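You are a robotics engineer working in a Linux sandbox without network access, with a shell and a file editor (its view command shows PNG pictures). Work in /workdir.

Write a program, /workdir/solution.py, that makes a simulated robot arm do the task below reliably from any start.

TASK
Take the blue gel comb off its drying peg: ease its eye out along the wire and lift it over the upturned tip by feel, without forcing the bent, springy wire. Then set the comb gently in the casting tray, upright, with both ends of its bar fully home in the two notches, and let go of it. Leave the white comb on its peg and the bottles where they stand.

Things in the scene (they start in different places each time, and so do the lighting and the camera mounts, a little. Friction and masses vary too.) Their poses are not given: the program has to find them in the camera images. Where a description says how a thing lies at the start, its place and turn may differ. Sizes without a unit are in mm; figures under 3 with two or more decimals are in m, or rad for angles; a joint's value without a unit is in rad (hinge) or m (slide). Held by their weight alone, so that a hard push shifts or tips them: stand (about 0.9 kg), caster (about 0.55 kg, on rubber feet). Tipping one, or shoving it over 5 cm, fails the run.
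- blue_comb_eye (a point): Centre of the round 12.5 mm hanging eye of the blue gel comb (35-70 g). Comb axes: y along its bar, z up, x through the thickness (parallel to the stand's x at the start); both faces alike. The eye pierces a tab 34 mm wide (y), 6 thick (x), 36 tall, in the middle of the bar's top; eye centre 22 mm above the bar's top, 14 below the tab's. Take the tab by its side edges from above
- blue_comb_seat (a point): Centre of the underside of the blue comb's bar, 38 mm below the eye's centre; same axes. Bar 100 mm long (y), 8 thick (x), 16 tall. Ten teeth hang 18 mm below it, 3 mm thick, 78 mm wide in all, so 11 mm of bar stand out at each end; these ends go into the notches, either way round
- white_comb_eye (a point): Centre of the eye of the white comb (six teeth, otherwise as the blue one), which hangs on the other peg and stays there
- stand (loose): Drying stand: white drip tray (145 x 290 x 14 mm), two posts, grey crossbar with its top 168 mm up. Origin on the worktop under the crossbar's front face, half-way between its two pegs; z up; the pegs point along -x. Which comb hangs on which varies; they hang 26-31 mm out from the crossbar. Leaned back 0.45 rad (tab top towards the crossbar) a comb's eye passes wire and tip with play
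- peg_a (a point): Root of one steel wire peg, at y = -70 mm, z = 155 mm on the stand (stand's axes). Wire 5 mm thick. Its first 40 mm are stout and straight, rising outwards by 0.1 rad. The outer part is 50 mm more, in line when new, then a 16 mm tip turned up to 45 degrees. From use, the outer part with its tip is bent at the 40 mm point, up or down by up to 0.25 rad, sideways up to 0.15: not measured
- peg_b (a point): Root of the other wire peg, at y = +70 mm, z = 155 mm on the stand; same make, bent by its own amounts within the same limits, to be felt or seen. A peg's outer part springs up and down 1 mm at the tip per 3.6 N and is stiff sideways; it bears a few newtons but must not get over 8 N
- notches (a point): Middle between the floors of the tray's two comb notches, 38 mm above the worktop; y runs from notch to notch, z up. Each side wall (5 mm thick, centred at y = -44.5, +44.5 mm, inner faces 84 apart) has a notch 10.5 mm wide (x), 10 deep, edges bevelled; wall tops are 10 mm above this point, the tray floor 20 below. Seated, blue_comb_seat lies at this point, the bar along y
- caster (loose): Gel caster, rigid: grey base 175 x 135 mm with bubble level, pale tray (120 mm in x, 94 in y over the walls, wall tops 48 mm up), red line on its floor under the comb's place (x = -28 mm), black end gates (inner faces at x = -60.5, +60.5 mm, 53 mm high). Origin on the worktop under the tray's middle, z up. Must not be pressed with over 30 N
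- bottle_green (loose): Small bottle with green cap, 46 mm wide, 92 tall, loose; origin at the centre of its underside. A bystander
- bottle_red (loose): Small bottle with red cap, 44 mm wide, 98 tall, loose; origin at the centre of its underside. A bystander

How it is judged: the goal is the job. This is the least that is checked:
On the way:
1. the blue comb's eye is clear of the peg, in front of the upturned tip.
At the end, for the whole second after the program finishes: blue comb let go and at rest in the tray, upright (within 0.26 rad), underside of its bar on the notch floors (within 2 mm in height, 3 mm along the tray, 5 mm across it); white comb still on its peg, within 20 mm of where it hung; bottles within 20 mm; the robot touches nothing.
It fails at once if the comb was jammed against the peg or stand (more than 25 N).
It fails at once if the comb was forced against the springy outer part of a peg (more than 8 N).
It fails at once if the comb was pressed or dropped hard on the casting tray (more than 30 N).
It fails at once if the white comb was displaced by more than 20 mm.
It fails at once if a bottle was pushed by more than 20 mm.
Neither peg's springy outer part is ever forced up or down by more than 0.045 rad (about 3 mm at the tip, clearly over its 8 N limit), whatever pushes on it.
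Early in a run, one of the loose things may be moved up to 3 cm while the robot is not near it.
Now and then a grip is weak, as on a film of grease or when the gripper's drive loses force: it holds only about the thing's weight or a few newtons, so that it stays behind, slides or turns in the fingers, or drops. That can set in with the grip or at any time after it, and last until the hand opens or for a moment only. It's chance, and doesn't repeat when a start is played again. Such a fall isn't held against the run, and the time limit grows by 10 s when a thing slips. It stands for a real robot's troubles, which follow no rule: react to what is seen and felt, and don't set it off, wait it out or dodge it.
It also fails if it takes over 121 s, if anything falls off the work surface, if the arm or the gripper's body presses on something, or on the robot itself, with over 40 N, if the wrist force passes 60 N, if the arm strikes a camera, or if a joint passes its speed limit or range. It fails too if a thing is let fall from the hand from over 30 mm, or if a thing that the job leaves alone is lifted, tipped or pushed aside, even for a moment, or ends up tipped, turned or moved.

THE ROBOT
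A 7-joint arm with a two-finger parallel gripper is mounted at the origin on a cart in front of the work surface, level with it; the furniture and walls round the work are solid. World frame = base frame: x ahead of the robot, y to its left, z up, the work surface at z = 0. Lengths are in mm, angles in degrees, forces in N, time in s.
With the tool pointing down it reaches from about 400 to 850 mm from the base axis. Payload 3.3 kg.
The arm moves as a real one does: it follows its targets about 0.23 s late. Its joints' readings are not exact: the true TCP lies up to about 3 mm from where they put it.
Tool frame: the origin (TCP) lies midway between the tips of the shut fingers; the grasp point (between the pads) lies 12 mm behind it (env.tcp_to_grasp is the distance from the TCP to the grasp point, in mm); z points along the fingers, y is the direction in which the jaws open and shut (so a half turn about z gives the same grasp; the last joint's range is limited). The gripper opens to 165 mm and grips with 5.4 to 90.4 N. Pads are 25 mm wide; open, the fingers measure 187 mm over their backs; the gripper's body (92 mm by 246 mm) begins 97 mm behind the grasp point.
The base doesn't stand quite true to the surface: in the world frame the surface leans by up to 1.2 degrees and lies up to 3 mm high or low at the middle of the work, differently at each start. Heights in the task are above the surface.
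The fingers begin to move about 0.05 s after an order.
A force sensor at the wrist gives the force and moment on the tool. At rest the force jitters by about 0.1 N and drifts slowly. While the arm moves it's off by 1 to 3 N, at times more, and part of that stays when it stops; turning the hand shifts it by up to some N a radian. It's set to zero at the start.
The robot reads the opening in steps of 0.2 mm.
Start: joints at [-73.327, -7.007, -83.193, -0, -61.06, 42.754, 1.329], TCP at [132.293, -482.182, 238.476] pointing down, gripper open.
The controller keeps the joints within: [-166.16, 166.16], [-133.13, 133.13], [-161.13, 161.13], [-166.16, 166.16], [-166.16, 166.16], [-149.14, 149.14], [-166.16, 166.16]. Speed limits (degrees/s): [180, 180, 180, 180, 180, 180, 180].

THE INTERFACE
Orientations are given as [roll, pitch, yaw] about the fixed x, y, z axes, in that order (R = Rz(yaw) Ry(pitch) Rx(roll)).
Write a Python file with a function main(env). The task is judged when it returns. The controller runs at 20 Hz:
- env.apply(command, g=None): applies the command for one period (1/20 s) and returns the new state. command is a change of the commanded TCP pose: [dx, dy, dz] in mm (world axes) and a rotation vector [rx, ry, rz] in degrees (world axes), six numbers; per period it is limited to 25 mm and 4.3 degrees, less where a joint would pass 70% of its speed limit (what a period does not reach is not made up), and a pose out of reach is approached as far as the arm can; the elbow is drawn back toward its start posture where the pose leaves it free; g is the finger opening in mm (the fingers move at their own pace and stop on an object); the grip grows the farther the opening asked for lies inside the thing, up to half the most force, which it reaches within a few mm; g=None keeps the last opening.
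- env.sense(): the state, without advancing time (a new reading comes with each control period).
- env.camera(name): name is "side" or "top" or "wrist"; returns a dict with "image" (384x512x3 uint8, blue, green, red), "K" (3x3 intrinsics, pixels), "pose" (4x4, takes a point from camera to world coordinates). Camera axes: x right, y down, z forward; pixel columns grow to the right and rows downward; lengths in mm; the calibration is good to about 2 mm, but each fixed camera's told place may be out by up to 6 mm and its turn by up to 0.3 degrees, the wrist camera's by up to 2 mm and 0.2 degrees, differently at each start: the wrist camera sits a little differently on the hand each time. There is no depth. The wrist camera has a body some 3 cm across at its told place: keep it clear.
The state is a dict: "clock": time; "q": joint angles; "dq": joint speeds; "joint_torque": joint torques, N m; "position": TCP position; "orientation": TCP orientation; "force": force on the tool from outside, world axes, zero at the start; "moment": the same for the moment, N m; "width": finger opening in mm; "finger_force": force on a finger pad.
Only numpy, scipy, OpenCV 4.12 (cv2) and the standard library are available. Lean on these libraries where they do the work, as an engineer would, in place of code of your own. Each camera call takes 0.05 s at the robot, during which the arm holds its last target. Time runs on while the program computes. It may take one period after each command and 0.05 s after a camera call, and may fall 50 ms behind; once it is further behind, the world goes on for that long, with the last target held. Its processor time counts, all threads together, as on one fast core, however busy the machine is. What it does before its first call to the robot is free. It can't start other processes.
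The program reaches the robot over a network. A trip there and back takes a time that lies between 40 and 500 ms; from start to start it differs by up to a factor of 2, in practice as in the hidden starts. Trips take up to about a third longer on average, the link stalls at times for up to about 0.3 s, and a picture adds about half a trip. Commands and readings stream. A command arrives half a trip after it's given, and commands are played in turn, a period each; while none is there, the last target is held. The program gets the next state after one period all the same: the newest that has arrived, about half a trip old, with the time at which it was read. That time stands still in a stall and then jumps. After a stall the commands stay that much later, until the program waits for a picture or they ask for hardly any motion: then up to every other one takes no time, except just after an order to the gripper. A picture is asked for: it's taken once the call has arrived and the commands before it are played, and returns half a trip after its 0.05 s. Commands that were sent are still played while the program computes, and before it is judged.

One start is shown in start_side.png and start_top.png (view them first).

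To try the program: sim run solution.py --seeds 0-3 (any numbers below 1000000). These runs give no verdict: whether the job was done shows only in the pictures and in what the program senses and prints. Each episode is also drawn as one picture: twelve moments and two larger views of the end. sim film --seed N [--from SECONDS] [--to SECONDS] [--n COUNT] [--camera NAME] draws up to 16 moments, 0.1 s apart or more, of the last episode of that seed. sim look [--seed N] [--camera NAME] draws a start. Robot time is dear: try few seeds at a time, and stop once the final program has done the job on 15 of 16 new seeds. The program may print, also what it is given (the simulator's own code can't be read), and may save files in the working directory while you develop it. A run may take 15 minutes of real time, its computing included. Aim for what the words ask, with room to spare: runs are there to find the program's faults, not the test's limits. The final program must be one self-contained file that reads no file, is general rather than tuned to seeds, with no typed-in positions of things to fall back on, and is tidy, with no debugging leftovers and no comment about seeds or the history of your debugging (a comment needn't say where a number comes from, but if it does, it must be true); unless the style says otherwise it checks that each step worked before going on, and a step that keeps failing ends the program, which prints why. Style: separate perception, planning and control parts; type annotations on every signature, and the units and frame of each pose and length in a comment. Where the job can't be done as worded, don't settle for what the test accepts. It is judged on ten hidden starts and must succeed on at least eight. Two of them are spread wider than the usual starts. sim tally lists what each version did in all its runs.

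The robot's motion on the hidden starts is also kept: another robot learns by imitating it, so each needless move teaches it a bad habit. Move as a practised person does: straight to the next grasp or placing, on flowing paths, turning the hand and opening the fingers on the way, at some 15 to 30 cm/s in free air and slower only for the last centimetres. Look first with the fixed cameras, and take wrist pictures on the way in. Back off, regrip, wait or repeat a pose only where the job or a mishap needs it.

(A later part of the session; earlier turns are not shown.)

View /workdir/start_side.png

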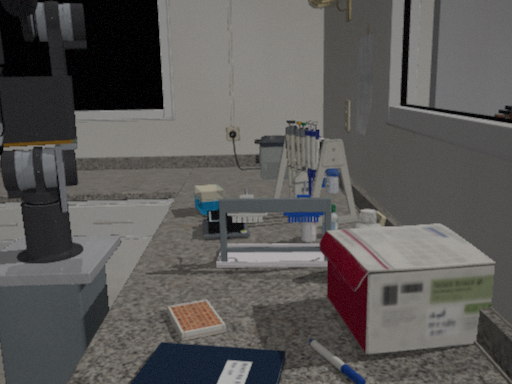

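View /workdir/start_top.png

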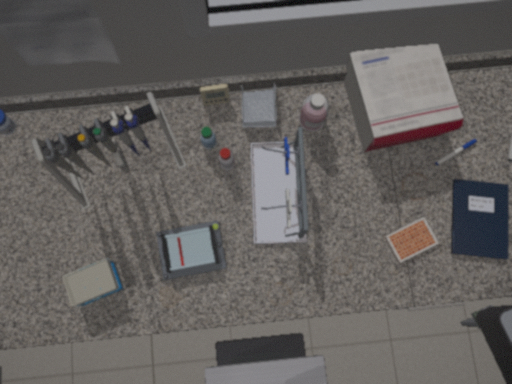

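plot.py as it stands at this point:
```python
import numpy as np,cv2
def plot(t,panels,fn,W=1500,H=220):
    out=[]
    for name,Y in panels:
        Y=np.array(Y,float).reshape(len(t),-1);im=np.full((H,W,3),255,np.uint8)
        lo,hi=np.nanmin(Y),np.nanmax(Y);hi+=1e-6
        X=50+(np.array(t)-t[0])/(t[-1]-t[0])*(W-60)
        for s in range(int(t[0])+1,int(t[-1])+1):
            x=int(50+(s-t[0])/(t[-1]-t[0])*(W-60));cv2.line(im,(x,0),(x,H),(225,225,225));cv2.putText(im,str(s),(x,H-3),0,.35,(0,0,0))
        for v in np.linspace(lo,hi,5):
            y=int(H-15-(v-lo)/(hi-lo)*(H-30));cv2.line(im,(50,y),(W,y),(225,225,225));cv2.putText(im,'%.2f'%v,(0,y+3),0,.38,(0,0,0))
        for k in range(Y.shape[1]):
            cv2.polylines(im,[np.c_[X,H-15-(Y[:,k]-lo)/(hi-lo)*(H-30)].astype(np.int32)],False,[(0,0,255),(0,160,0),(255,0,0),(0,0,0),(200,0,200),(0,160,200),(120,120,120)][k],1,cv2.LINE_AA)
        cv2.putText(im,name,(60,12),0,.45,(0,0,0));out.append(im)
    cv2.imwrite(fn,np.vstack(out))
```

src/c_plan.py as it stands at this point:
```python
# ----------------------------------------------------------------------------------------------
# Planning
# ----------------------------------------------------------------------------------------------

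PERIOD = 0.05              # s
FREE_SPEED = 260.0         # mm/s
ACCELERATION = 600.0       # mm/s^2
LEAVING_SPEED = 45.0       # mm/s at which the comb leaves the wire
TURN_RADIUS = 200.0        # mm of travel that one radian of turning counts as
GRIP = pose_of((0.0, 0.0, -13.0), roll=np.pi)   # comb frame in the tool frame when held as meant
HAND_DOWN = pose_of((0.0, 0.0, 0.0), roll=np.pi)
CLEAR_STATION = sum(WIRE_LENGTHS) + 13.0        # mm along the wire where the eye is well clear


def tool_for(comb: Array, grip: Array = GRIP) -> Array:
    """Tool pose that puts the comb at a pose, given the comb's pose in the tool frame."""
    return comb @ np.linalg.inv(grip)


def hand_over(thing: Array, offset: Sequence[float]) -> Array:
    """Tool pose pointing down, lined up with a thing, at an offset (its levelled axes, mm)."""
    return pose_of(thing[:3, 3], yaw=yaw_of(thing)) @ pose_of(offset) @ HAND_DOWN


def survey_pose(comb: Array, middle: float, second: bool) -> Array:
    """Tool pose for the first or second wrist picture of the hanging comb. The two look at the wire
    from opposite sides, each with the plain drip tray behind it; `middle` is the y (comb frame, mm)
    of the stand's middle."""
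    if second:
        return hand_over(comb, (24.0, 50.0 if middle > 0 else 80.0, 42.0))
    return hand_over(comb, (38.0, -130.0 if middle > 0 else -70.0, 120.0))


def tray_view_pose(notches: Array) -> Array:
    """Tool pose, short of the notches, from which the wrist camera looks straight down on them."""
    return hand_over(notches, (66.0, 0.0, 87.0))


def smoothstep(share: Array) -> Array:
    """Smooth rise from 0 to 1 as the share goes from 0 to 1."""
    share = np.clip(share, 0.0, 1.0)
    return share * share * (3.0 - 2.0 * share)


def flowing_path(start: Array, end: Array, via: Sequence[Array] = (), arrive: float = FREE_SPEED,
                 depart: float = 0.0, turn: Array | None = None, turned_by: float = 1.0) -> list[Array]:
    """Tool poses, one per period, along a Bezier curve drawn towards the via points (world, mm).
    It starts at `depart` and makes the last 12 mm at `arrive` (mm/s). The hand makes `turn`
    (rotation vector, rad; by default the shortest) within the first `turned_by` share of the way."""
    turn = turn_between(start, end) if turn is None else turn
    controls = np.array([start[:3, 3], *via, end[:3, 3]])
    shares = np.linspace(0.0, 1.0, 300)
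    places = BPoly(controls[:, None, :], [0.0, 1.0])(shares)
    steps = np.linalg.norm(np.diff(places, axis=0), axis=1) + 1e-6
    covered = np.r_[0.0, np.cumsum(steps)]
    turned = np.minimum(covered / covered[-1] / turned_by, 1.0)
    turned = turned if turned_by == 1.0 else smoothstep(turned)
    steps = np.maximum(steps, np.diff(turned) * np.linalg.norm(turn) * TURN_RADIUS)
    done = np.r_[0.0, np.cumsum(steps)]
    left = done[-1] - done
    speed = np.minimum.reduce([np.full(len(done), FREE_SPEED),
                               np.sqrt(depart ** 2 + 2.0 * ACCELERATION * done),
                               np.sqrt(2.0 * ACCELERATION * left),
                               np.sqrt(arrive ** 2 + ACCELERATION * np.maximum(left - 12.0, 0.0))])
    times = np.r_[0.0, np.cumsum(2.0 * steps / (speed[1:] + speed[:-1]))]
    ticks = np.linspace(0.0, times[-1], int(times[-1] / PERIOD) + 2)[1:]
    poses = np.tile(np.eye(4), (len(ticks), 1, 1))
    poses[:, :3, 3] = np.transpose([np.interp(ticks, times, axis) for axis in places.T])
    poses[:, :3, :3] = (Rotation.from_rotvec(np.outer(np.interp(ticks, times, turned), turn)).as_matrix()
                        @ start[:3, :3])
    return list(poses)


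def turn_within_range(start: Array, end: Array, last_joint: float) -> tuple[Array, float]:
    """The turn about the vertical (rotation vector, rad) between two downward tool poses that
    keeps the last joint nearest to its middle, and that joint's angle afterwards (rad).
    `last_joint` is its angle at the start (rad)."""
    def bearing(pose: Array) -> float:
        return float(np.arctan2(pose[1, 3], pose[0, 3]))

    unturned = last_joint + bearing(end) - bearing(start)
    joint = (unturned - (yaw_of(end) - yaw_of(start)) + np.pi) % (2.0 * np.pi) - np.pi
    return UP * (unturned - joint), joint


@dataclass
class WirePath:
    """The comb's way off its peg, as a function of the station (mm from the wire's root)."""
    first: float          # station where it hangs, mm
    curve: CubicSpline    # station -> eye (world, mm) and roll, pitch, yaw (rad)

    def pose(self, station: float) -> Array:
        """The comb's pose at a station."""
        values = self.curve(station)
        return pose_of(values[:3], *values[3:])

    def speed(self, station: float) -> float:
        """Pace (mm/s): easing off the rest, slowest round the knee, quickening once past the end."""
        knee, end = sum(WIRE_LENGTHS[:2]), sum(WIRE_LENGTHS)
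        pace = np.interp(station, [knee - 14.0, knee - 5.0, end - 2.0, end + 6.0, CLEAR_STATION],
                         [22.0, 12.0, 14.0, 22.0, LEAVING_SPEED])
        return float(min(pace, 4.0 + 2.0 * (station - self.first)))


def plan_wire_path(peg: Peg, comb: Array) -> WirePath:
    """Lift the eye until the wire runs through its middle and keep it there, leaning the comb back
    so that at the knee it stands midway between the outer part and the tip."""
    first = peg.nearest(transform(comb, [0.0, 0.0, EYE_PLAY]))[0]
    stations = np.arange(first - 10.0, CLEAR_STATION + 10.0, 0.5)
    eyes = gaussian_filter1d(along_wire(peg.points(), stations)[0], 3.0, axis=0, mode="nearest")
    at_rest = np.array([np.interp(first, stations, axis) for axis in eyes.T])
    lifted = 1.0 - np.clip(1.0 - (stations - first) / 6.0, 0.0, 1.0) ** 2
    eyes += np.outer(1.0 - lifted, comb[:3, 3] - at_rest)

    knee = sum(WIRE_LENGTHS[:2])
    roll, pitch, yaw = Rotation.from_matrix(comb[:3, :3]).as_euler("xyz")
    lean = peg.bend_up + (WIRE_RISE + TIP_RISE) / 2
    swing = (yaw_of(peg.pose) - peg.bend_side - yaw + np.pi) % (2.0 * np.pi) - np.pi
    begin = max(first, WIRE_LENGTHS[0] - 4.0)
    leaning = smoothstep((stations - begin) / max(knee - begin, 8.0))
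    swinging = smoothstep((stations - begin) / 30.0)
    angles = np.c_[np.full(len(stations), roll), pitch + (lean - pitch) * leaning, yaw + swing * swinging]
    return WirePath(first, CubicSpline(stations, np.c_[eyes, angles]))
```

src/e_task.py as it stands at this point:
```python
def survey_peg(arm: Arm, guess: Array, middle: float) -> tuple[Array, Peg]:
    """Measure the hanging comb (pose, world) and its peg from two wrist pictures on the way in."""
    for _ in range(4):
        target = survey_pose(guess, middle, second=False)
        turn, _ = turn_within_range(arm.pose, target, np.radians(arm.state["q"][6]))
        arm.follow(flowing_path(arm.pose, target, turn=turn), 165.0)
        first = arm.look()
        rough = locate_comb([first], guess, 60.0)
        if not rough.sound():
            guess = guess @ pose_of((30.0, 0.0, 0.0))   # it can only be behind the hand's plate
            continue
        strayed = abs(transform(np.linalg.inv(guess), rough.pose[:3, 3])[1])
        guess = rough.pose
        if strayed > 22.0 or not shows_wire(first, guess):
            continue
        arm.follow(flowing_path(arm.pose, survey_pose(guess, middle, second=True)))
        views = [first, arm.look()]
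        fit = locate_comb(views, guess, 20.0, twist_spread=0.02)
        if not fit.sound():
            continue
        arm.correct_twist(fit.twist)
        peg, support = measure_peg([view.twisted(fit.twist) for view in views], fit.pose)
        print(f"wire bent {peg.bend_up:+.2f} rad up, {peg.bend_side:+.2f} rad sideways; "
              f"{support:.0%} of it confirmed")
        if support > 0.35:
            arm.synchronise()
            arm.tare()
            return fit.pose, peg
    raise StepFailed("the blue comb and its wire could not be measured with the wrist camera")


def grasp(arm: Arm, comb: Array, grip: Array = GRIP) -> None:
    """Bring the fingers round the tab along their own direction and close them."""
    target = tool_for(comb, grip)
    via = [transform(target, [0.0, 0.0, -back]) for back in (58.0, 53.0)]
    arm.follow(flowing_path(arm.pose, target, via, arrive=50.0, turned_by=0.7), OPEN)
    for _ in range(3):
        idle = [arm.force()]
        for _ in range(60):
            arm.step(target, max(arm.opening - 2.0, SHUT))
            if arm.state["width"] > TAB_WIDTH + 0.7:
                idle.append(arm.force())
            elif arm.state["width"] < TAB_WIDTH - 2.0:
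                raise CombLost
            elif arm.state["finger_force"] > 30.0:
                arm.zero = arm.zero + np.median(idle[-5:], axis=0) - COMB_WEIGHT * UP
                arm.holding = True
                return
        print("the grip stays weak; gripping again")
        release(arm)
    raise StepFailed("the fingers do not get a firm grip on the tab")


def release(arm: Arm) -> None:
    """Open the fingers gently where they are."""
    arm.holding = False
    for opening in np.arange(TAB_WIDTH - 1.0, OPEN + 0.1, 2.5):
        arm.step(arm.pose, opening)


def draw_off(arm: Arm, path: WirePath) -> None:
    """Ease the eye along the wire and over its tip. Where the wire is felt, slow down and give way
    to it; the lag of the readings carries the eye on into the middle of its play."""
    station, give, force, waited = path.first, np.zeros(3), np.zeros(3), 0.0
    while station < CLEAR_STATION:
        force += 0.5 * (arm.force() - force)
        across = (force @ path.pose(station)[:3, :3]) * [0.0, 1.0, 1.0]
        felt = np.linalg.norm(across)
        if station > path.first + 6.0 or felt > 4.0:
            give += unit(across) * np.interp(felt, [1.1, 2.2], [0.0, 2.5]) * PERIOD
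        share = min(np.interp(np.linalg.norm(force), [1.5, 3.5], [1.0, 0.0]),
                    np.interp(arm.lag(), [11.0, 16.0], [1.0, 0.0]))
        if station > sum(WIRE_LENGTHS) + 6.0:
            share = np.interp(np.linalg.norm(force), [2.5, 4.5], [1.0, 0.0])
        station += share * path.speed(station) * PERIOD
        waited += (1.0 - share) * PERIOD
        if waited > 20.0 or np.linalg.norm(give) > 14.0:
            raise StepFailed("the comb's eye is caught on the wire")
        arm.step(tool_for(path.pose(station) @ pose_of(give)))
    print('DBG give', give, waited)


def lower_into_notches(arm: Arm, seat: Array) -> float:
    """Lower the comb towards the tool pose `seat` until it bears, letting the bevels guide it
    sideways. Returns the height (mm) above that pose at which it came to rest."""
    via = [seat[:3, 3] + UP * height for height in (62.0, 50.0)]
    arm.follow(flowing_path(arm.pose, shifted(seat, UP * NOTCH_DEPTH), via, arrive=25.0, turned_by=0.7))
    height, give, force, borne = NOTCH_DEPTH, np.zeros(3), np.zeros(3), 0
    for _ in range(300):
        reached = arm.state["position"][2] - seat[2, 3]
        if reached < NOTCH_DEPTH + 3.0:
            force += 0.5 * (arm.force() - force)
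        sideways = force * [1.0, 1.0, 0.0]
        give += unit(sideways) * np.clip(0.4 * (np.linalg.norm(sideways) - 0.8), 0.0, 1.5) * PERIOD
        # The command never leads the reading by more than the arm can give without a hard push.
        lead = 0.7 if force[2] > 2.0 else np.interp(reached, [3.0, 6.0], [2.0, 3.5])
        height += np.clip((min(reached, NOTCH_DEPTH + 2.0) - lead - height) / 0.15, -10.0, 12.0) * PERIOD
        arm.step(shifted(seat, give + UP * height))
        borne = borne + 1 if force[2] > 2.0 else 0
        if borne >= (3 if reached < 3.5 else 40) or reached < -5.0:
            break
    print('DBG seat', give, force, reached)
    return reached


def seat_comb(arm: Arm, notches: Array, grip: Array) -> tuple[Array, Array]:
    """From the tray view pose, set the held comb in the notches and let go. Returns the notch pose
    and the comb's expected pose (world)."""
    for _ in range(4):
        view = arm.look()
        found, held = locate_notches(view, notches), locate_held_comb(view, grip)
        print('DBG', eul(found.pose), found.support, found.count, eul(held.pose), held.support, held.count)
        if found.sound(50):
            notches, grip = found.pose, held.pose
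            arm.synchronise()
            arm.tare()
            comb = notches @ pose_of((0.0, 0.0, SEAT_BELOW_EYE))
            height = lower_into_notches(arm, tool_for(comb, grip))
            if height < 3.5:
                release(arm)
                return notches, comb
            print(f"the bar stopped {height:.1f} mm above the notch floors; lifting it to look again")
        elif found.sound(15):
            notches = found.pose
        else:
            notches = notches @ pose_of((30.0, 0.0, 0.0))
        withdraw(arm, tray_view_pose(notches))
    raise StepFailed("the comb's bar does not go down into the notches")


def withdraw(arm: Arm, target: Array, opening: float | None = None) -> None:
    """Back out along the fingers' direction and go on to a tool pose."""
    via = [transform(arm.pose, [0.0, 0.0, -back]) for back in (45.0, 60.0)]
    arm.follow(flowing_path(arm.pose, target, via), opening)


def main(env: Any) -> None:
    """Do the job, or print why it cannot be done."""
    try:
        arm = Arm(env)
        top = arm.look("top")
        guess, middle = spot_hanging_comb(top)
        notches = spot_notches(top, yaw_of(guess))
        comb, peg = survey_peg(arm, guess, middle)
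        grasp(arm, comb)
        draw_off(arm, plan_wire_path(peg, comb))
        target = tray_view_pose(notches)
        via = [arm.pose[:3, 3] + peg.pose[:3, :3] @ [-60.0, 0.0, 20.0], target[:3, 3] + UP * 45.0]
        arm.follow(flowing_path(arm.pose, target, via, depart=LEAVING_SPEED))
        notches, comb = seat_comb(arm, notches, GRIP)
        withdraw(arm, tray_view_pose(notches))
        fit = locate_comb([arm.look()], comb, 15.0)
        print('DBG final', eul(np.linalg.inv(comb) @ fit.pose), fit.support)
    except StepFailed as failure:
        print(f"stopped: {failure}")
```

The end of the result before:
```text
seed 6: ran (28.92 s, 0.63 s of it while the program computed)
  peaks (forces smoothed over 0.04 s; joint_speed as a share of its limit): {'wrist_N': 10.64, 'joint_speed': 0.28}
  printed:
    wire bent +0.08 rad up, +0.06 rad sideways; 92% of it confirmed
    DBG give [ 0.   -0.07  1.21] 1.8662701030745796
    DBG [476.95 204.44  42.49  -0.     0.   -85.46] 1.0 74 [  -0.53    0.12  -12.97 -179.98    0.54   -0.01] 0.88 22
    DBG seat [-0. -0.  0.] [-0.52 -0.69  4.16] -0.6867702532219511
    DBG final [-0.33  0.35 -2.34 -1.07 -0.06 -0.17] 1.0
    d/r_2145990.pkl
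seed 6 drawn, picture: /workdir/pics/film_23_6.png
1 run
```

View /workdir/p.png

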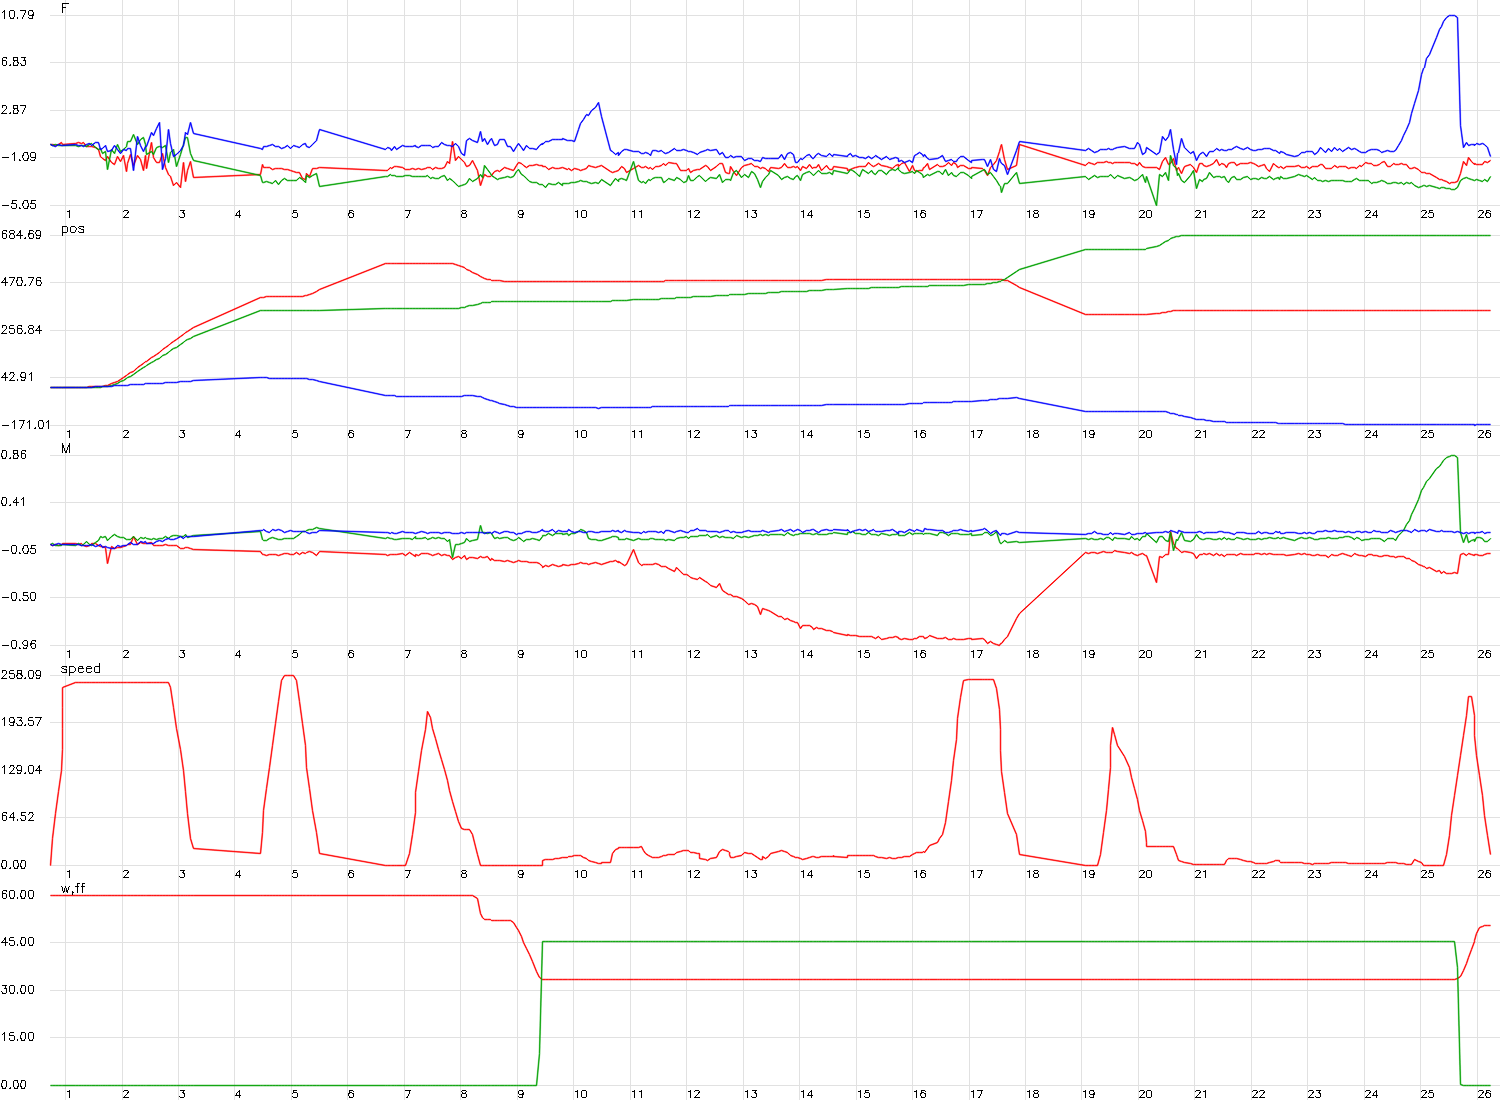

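```bash
cd /workdir; python3 -c "
import pickle,glob,numpy as np
np.set_printoptions(precision=2,suppress=True,linewidth=170)
L=pickle.load(open(sorted(glob.glob('d/r_*'))[-1],'rb'))['log']
i0=[i for i,l in enumerate(L) if l[2]['finger_force']>30][0]
off=L[i0][2]['position']-L[i0][0];C=np.array([l[0]+off for l in L]);p0=C[i0]
for i in list(range(i0-8,i0+40,2))+list(range(i0+40,i0+150,8)):
  s=L[i][2];p=s['position'];D=C[i0:i0+160];z=np.interp(p[1],np.maximum.accumulate(D[:,1]),D[:,2]);x=np.interp(p[1],np.maximum.accumulate(D[:,1]),D[:,0])
  print(round(s['clock'],2),C[i]-p0,p-p0,'dev %.2f %.2f'%(p[0]-x,p[2]-z),s['force'],s['orientation'])
"
```

```text
9.02 [0. 0. 0.] [-0.38 -0.44  2.68] dev -0.38 2.68 [-1.51 -2.    0.16] [179.67   3.01 -94.07]
9.12 [0. 0. 0.] [-0.22 -0.31  1.11] dev -0.22 1.11 [-1.72 -2.5  -0.36] [179.72   3.01 -94.06]
9.22 [0. 0. 0.] [-0.1  -0.18  0.42] dev -0.10 0.42 [-1.76 -2.98 -0.23] [179.74   3.01 -94.05]
9.34 [0. 0. 0.] [-0.03 -0.05  0.08] dev -0.03 0.08 [-1.65 -3.06 -0.3 ] [179.76   3.01 -94.04]
9.44 [0. 0. 0.] [ 0. -0.  0.] dev 0.00 0.00 [-1.76 -3.22  0.18] [179.76   3.   -94.03]
9.5 [0.05 0.38 0.54] [ 0.01  0.   -0.01] dev 0.01 -0.02 [-1.85 -3.45  0.36] [179.77   3.   -94.03]
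9.62 [0.11 0.83 1.19] [ 0.09  0.01 -0.02] dev 0.09 -0.04 [-1.87 -3.21  0.53] [179.78   3.   -94.03]
9.72 [0.18 1.39 1.88] [ 0.15  0.03 -0.02] dev 0.15 -0.06 [-2.   -3.07  0.53] [179.79   3.   -94.03]
9.81 [0.26 2.08 2.6 ] [ 0.2   0.03 -0.02] dev 0.20 -0.06 [-1.88 -3.14  0.6 ] [179.79   3.   -94.03]
9.91 [0.34 2.92 3.31] [ 0.25  0.03 -0.02] dev 0.24 -0.06 [-2.01 -3.14  0.48] [179.8    3.   -94.02]
10.01 [0.43 3.96 3.95] [ 0.29  0.03 -0.02] dev 0.29 -0.06 [-2.02 -3.03  0.38] [179.81   3.   -94.02]
10.12 [0.52 5.2  4.37] [ 0.3   0.03 -0.12] dev 0.29 -0.15 [-2.11 -2.85  1.9 ] [179.8    3.   -94.02]
10.22 [0.56 6.1  4.61] [ 0.29  0.04 -0.16] dev 0.29 -0.20 [-1.96 -2.97  2.57] [179.8    3.   -94.02]
10.32 [0.57 6.51 4.91] [ 0.26  0.05 -0.18] dev 0.25 -0.24 [-1.82 -3.11  2.94] [179.79   3.01 -94.05]
10.43 [0.56 6.55 5.16] [ 0.26  0.04 -0.23] dev 0.25 -0.28 [-1.83 -3.16  3.62] [179.8    3.01 -94.11]
10.48 [0.55 6.54 5.41] [ 0.27  0.04 -0.17] dev 0.26 -0.22 [-1.75 -2.83  2.43] [179.81   3.01 -94.14]
10.64 [0.56 6.69 5.68] [0.01 1.27 0.34] dev -0.16 -1.38 [-2.23 -3.29 -0.36] [179.73   3.02 -94.14]
10.74 [0.69 8.46 5.99] [-0.69  2.87  1.15] dev -1.03 -2.12 [-2.25 -2.74 -0.72] [179.57   3.03 -94.09]
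10.8 [ 0.92 10.71  6.34] [-0.96  3.82  1.6 ] dev -1.39 -2.27 [-2.14 -2.8  -0.77] [179.5    3.04 -94.06]
10.84 [ 1.18 13.03  6.74] [-1.04  4.52  1.87] dev -1.52 -2.32 [-1.83 -2.75 -0.49] [179.47   3.06 -94.04]
10.94 [ 1.45 15.37  7.15] [-0.52  6.17  2.33] dev -1.08 -2.33 [-2.32 -2.92 -0.3 ] [179.5    3.08 -93.98]
11.14 [ 1.73 17.75  7.56] [0.06 8.08 2.94] dev -0.60 -2.99 [-1.77 -2.91 -0.5 ] [179.54   3.15 -93.92]
11.24 [ 1.98 19.94  7.95] [0.21 8.12 3.25] dev -0.45 -2.69 [-1.88 -2.99 -0.6 ] [179.56   3.16 -93.94]
11.32 [ 2.15 21.35  8.19] [0.38 8.49 3.69] dev -0.31 -2.30 [-1.95 -2.79 -0.64] [179.59   3.21 -93.96]
11.4 [ 2.28 22.45  8.39] [0.67 9.06 4.29] dev -0.08 -1.78 [-2.06 -2.73 -0.43] [179.65   3.37 -94.05]
11.82 [ 2.87 27.46  9.3 ] [ 1.43 15.35  7.25] dev -0.01 0.11 [-1.57 -2.68 -0.41] [179.76   5.8  -94.99]
12.22 [ 3.71 34.41 10.64] [ 2.88 21.17  7.97] dev 0.75 -0.20 [-2.1  -2.45 -0.56] [179.82   9.04 -95.94]
12.63 [ 4.23 38.91 11.54] [ 2.86 27.33  8.42] dev 0.00 -0.86 [-1.54 -3.06 -0.58] [179.62  12.31 -96.61]
12.97 [ 4.88 44.47 12.69] [ 3.57 32.3   9.72] dev 0.12 -0.51 [-1.92 -2.62 -0.88] [179.59  15.7  -97.12]
13.35 [ 5.42 49.13 13.66] [ 4.16 35.32 10.92] dev 0.34 0.10 [-1.92 -2.99 -0.96] [179.58  18.63 -97.42]
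13.83 [ 6.1  55.02 14.88] [ 4.93 43.26 12.15] dev 0.20 -0.29 [-1.87 -2.69 -0.58] [179.51  23.   -97.36]
14.22 [ 6.55 58.9  15.65] [ 5.17 47.92 12.78] dev -0.11 -0.63 [-1.99 -2.42 -1.04] [179.43  25.62 -97.4 ]
14.59 [ 7.03 63.06 17.37] [ 5.75 53.62 13.73] dev -0.19 -0.86 [-1.86 -2.08 -0.76] [179.39  27.83 -97.35]
14.99 [ 7.42 66.36 21.09] [ 6.3  57.88 14.72] dev -0.13 -0.72 [-1.93 -2.22 -0.78] [179.38  29.24 -97.38]
15.39 [ 7.8  69.65 24.96] [ 6.62 61.16 15.49] dev -0.19 -0.72 [-1.57 -2.08 -0.99] [179.34  29.75 -97.42]
15.81 [ 8.09 72.14 27.89] [ 6.29 65.36 17.07] dev -1.01 -2.84 [-1.55 -2.26 -1.21] [179.14  29.85 -97.52]
16.2 [ 8.55 76.09 32.53] [ 7.21 68.79 22.42] dev -0.49 -1.52 [-1.88 -2.66 -0.85] [179.31  29.81 -97.4 ]
16.63 [ 8.9  88.61 41.21] [ 7.85 71.52 26.28] dev -0.17 -0.88 [-1.5  -2.48 -1.24] [179.36  29.79 -97.38]
```

```bash
cd /workdir; cat > kin.py <<'E'
import pickle,glob,numpy as np
from scipy.spatial.transform import Rotation as R
from scipy.optimize import least_squares
np.set_printoptions(precision=2,suppress=True,linewidth=170)
S=[l[2] for f in glob.glob('d/r_*')+['d/exp1.pkl','d/p3.pkl']+glob.glob('d/p2_*') for l in pickle.load(open(f,'rb'))['log']][::6]
Q=np.radians([s['q'] for s in S]);P=np.array([s['position'] for s in S]);O=R.from_euler('xyz',[s['orientation'] for s in S],degrees=True)
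def fk(q,x):
    ax=[(0,0,1),(0,1,0),(0,-1,0),(0,0,1),(0,-1,0),(0,1,0),(0,0,1)];T=R.identity(len(q));p=np.zeros((len(q),3))
    for i in range(7):
        T=T*R.from_rotvec(np.outer(q[:,i],ax[i]));p=p+T.apply(x[3*i:3*i+3])
    return p,T
r=least_squares(lambda x:np.r_[(fk(Q,x)[0]-P).ravel(),x*1e-4],np.zeros(21));X=r.x
if __name__=='__main__':
  print(X.reshape(7,3),np.abs(r.fun).max(),(fk(Q,X)[1].inv()*O).as_rotvec(degrees=True)[::100])
  from plot import plot
  L=[l for l in pickle.load(open(sorted(glob.glob('d/r_*'))[-1],'rb'))['log'] if 9<l[2]['clock']<16.8];t=[l[2]['clock'] for l in L];q=np.array([l[2]['q'] for l in L])
  plot(t,[('dq',[np.clip(l[2]['dq'],-6,6) for l in L]),('q',np.clip(q-q[10],-2,2)),('tau',np.array([l[2]['joint_torque'] for l in L])-L[10][2]['joint_torque'])],'p.png',H=400)
E
python3 kin.py
```

View /workdir/p.png

```text
[[ -0.     3.15 237.23]
 [  0.     3.15 367.99]
 [ -0.     3.15 232.95]
 [ -0.    -7.02 232.95]
 [  0.    -7.02 136.02]
 [  0.    -7.02 187.68]
 [  0.    -0.   187.68]] 0.03679899906194429 [[-0.  0. -0.]
 [-0. -0.  0.]
 [ 0. -0.  0.]
 [ 0. -0. -0.]
 [-0. -0.  0.]]
```

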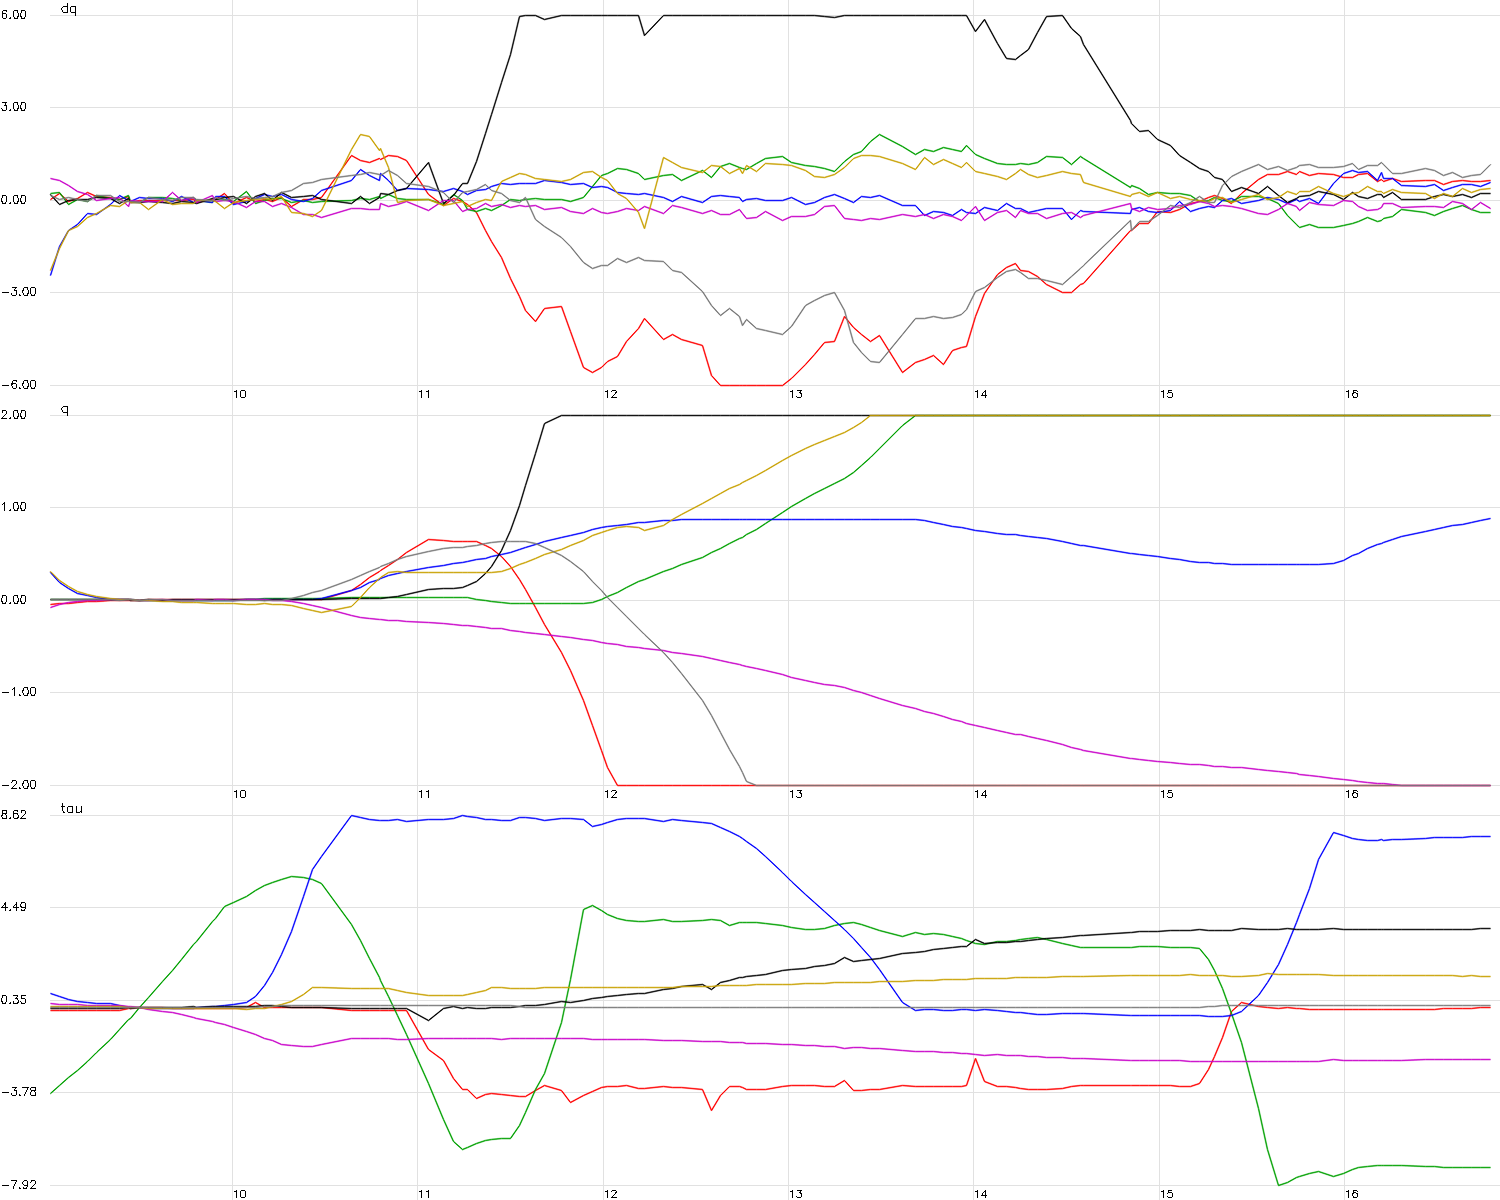

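```bash
cd /workdir; python3 - <<'E'
s=open('src/c_plan.py').read()
s=s.replace('''
    knee = sum(WIRE_LENGTHS[:2])
    roll''','''    # The arm's joints stick for a moment as the way turns upwards, so aim a little high there.
    knee = sum(WIRE_LENGTHS[:2])
    eyes[:, 2] += 0.8 * smoothstep((stations - knee + 14.0) / 12.0) * lifted

    roll''').replace("[22.0, 12.0, 14.0, 22.0, LEAVING_SPEED]","[22.0, 10.0, 13.0, 22.0, LEAVING_SPEED]")
open('src/c_plan.py','w').write(s)
s=open('src/e_task.py').read()
s=s.replace("    while station < CLEAR_STATION:\n","    start = arm.pose[:3, 3]\n    DBG = []\n    while station < CLEAR_STATION:\n")
s=s.replace("if station > path.first + 6.0 or felt > 4.0:","DBG.append(np.r_[station, force @ path.pose(station)[:3, :3]])\n        if np.linalg.norm(arm.state[\"position\"] - start) > 4.0 or felt > 6.0:")
s=s.replace("print('DBG give', give, waited)","DBG = np.array(DBG); print('DBG give', give, round(waited, 1), [d[np.linalg.norm(d[:, 1:], axis=1).argmax()] for d in (DBG[DBG[:, 0] < 50], DBG[DBG[:, 0] > 50])])")
open('src/e_task.py','w').write(s)
E
cat src/[a-e]_*.py rec.py > dev.py; sim run dev.py --seeds 30-35 | grep -v picture
```

```text
seed 30: ran (27.05 s, 0.71 s of it while the program computed)
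  peaks (forces smoothed over 0.04 s; joint_speed as a share of its limit): {'wrist_N': 7.95, 'joint_speed': 0.31}
  printed:
    wire bent +0.18 rad up, +0.12 rad sideways; 87% of it confirmed
    DBG give [0.   0.01 1.87] 1.4 [array([29.06,  0.04,  0.02,  6.87]), array([54.73, -0.71,  0.18, -0.43])]
    DBG [ 475.52  115.2    34.72   -0.      0.   -103.  ] 1.0 72 [   2.09    0.03  -12.99 -179.98    0.41   -0.06] 0.68 17
    DBG seat [0. 0. 0.] [-0.62  0.07  3.84] -0.8634030710861254
    DBG final [ 0.06 -0.59 -2.05  0.67 -1.23  0.06] 0.719626168224299
    d/r_2146795.pkl
seed 31: ran (31.3 s, 0.56 s of it while the program computed)
  peaks (forces smoothed over 0.04 s; joint_speed as a share of its limit): {'wrist_N': 5.55, 'joint_speed': 0.31}
  printed:
    wire bent +0.11 rad up, +0.12 rad sideways; 92% of it confirmed
    stopped: the comb's eye is caught on the wire
    d/r_2146811.pkl
seed 32: ran (34.69 s, 0.83 s of it while the program computed)
  peaks (forces smoothed over 0.04 s; joint_speed as a share of its limit): {'wrist_N': 5.27, 'joint_speed': 0.29}
  printed:
    wire bent -0.11 rad up, -0.13 rad sideways; 44% of it confirmed
    DBG give [0. 0. 0.] 4.7 [array([28.93,  1.36, -0.35,  5.69]), array([82.84,  0.76,  0.12,  0.56])]
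    DBG [472.39 249.57  36.93  -0.     0.   -84.73] 1.0 72 [ -0.2    0.45 -13.   179.99   0.42   0.02] 0.64 16
    DBG seat [ 0.02 -0.05  0.  ] [-0.02 -1.64  3.24] 1.8019731222105477
    DBG final [ 0.49 -0.44 -0.35  0.29 -2.18 -0.24] 0.7289719626168224
    d/r_2146909.pkl
seed 33: ran (27.72 s, 0.65 s of it while the program computed)
  peaks (forces smoothed over 0.04 s; joint_speed as a share of its limit): {'wrist_N': 9.03, 'joint_speed': 0.37}
  printed:
    wire bent +0.04 rad up, -0.07 rad sideways; 92% of it confirmed
    DBG give [0. 0. 0.] 1.4 [array([35.62,  0.92, -0.56,  3.56]), array([50.27, -0.55,  0.13, -0.31])]
    DBG [449.24 139.33  38.21  -0.     0.   -94.17] 1.0 74 [  -0.81   -0.15  -12.96 -179.97    0.48    0.02] 0.5833333333333334 14
    DBG seat [0. 0. 0.] [-0.36 -0.08  3.59] -0.1307145899337172
    DBG final [-1.49 -0.59 -1.86  0.82 -4.45 -0.07] 1.0
    d/r_2146818.pkl
seed 34: ran (27.37 s, 0.63 s of it while the program computed)
  peaks (forces smoothed over 0.04 s; joint_speed as a share of its limit): {'wrist_N': 10.89, 'joint_speed': 0.4}
  printed:
    wire bent +0.16 rad up, -0.11 rad sideways; 100% of it confirmed
    DBG give [0. 0. 0.] 1.3 [array([31.67,  0.06,  0.11,  3.79]), array([88.78, -0.49, -0.07, -0.7 ])]
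    DBG [ 423.68  202.74   36.83    0.      0.   -105.42] 1.0 74 [  -0.75   -0.72  -12.92 -179.92    0.52    0.01] 0.76 19
    DBG seat [0. 0. 0.] [-0.04 -0.29  5.69] -0.25901727133767594
    DBG final [ 0.02  0.03 -2.07 -0.35 -0.23 -0.36] 1.0
    d/r_2147098.pkl
seed 35: ran (29.42 s, 0.62 s of it while the program computed)
  peaks (forces smoothed over 0.04 s; joint_speed as a share of its limit): {'wrist_N': 8.09, 'joint_speed': 0.31}
  printed:
    wire bent -0.23 rad up, -0.12 rad sideways; 90% of it confirmed
    DBG give [0. 0. 0.] 1.2 [array([33.52,  0.53,  0.66,  2.49]), array([87.86,  0.77,  0.26, -0.23])]
    DBG [554.98 275.78  41.09  -0.    -0.   -83.54] 1.0 74 [  0.02   0.26 -12.98 179.99   0.58   0.01] 0.76 19
    DBG seat [0. 0. 0.] [-0.42 -0.11  2.9 ] -1.067395647418934
    DBG final [ 0.09 -0.04 -2.95 -0.34  0.01 -0.2 ] 0.9714285714285714
    d/r_2147126.pkl
6 run
```

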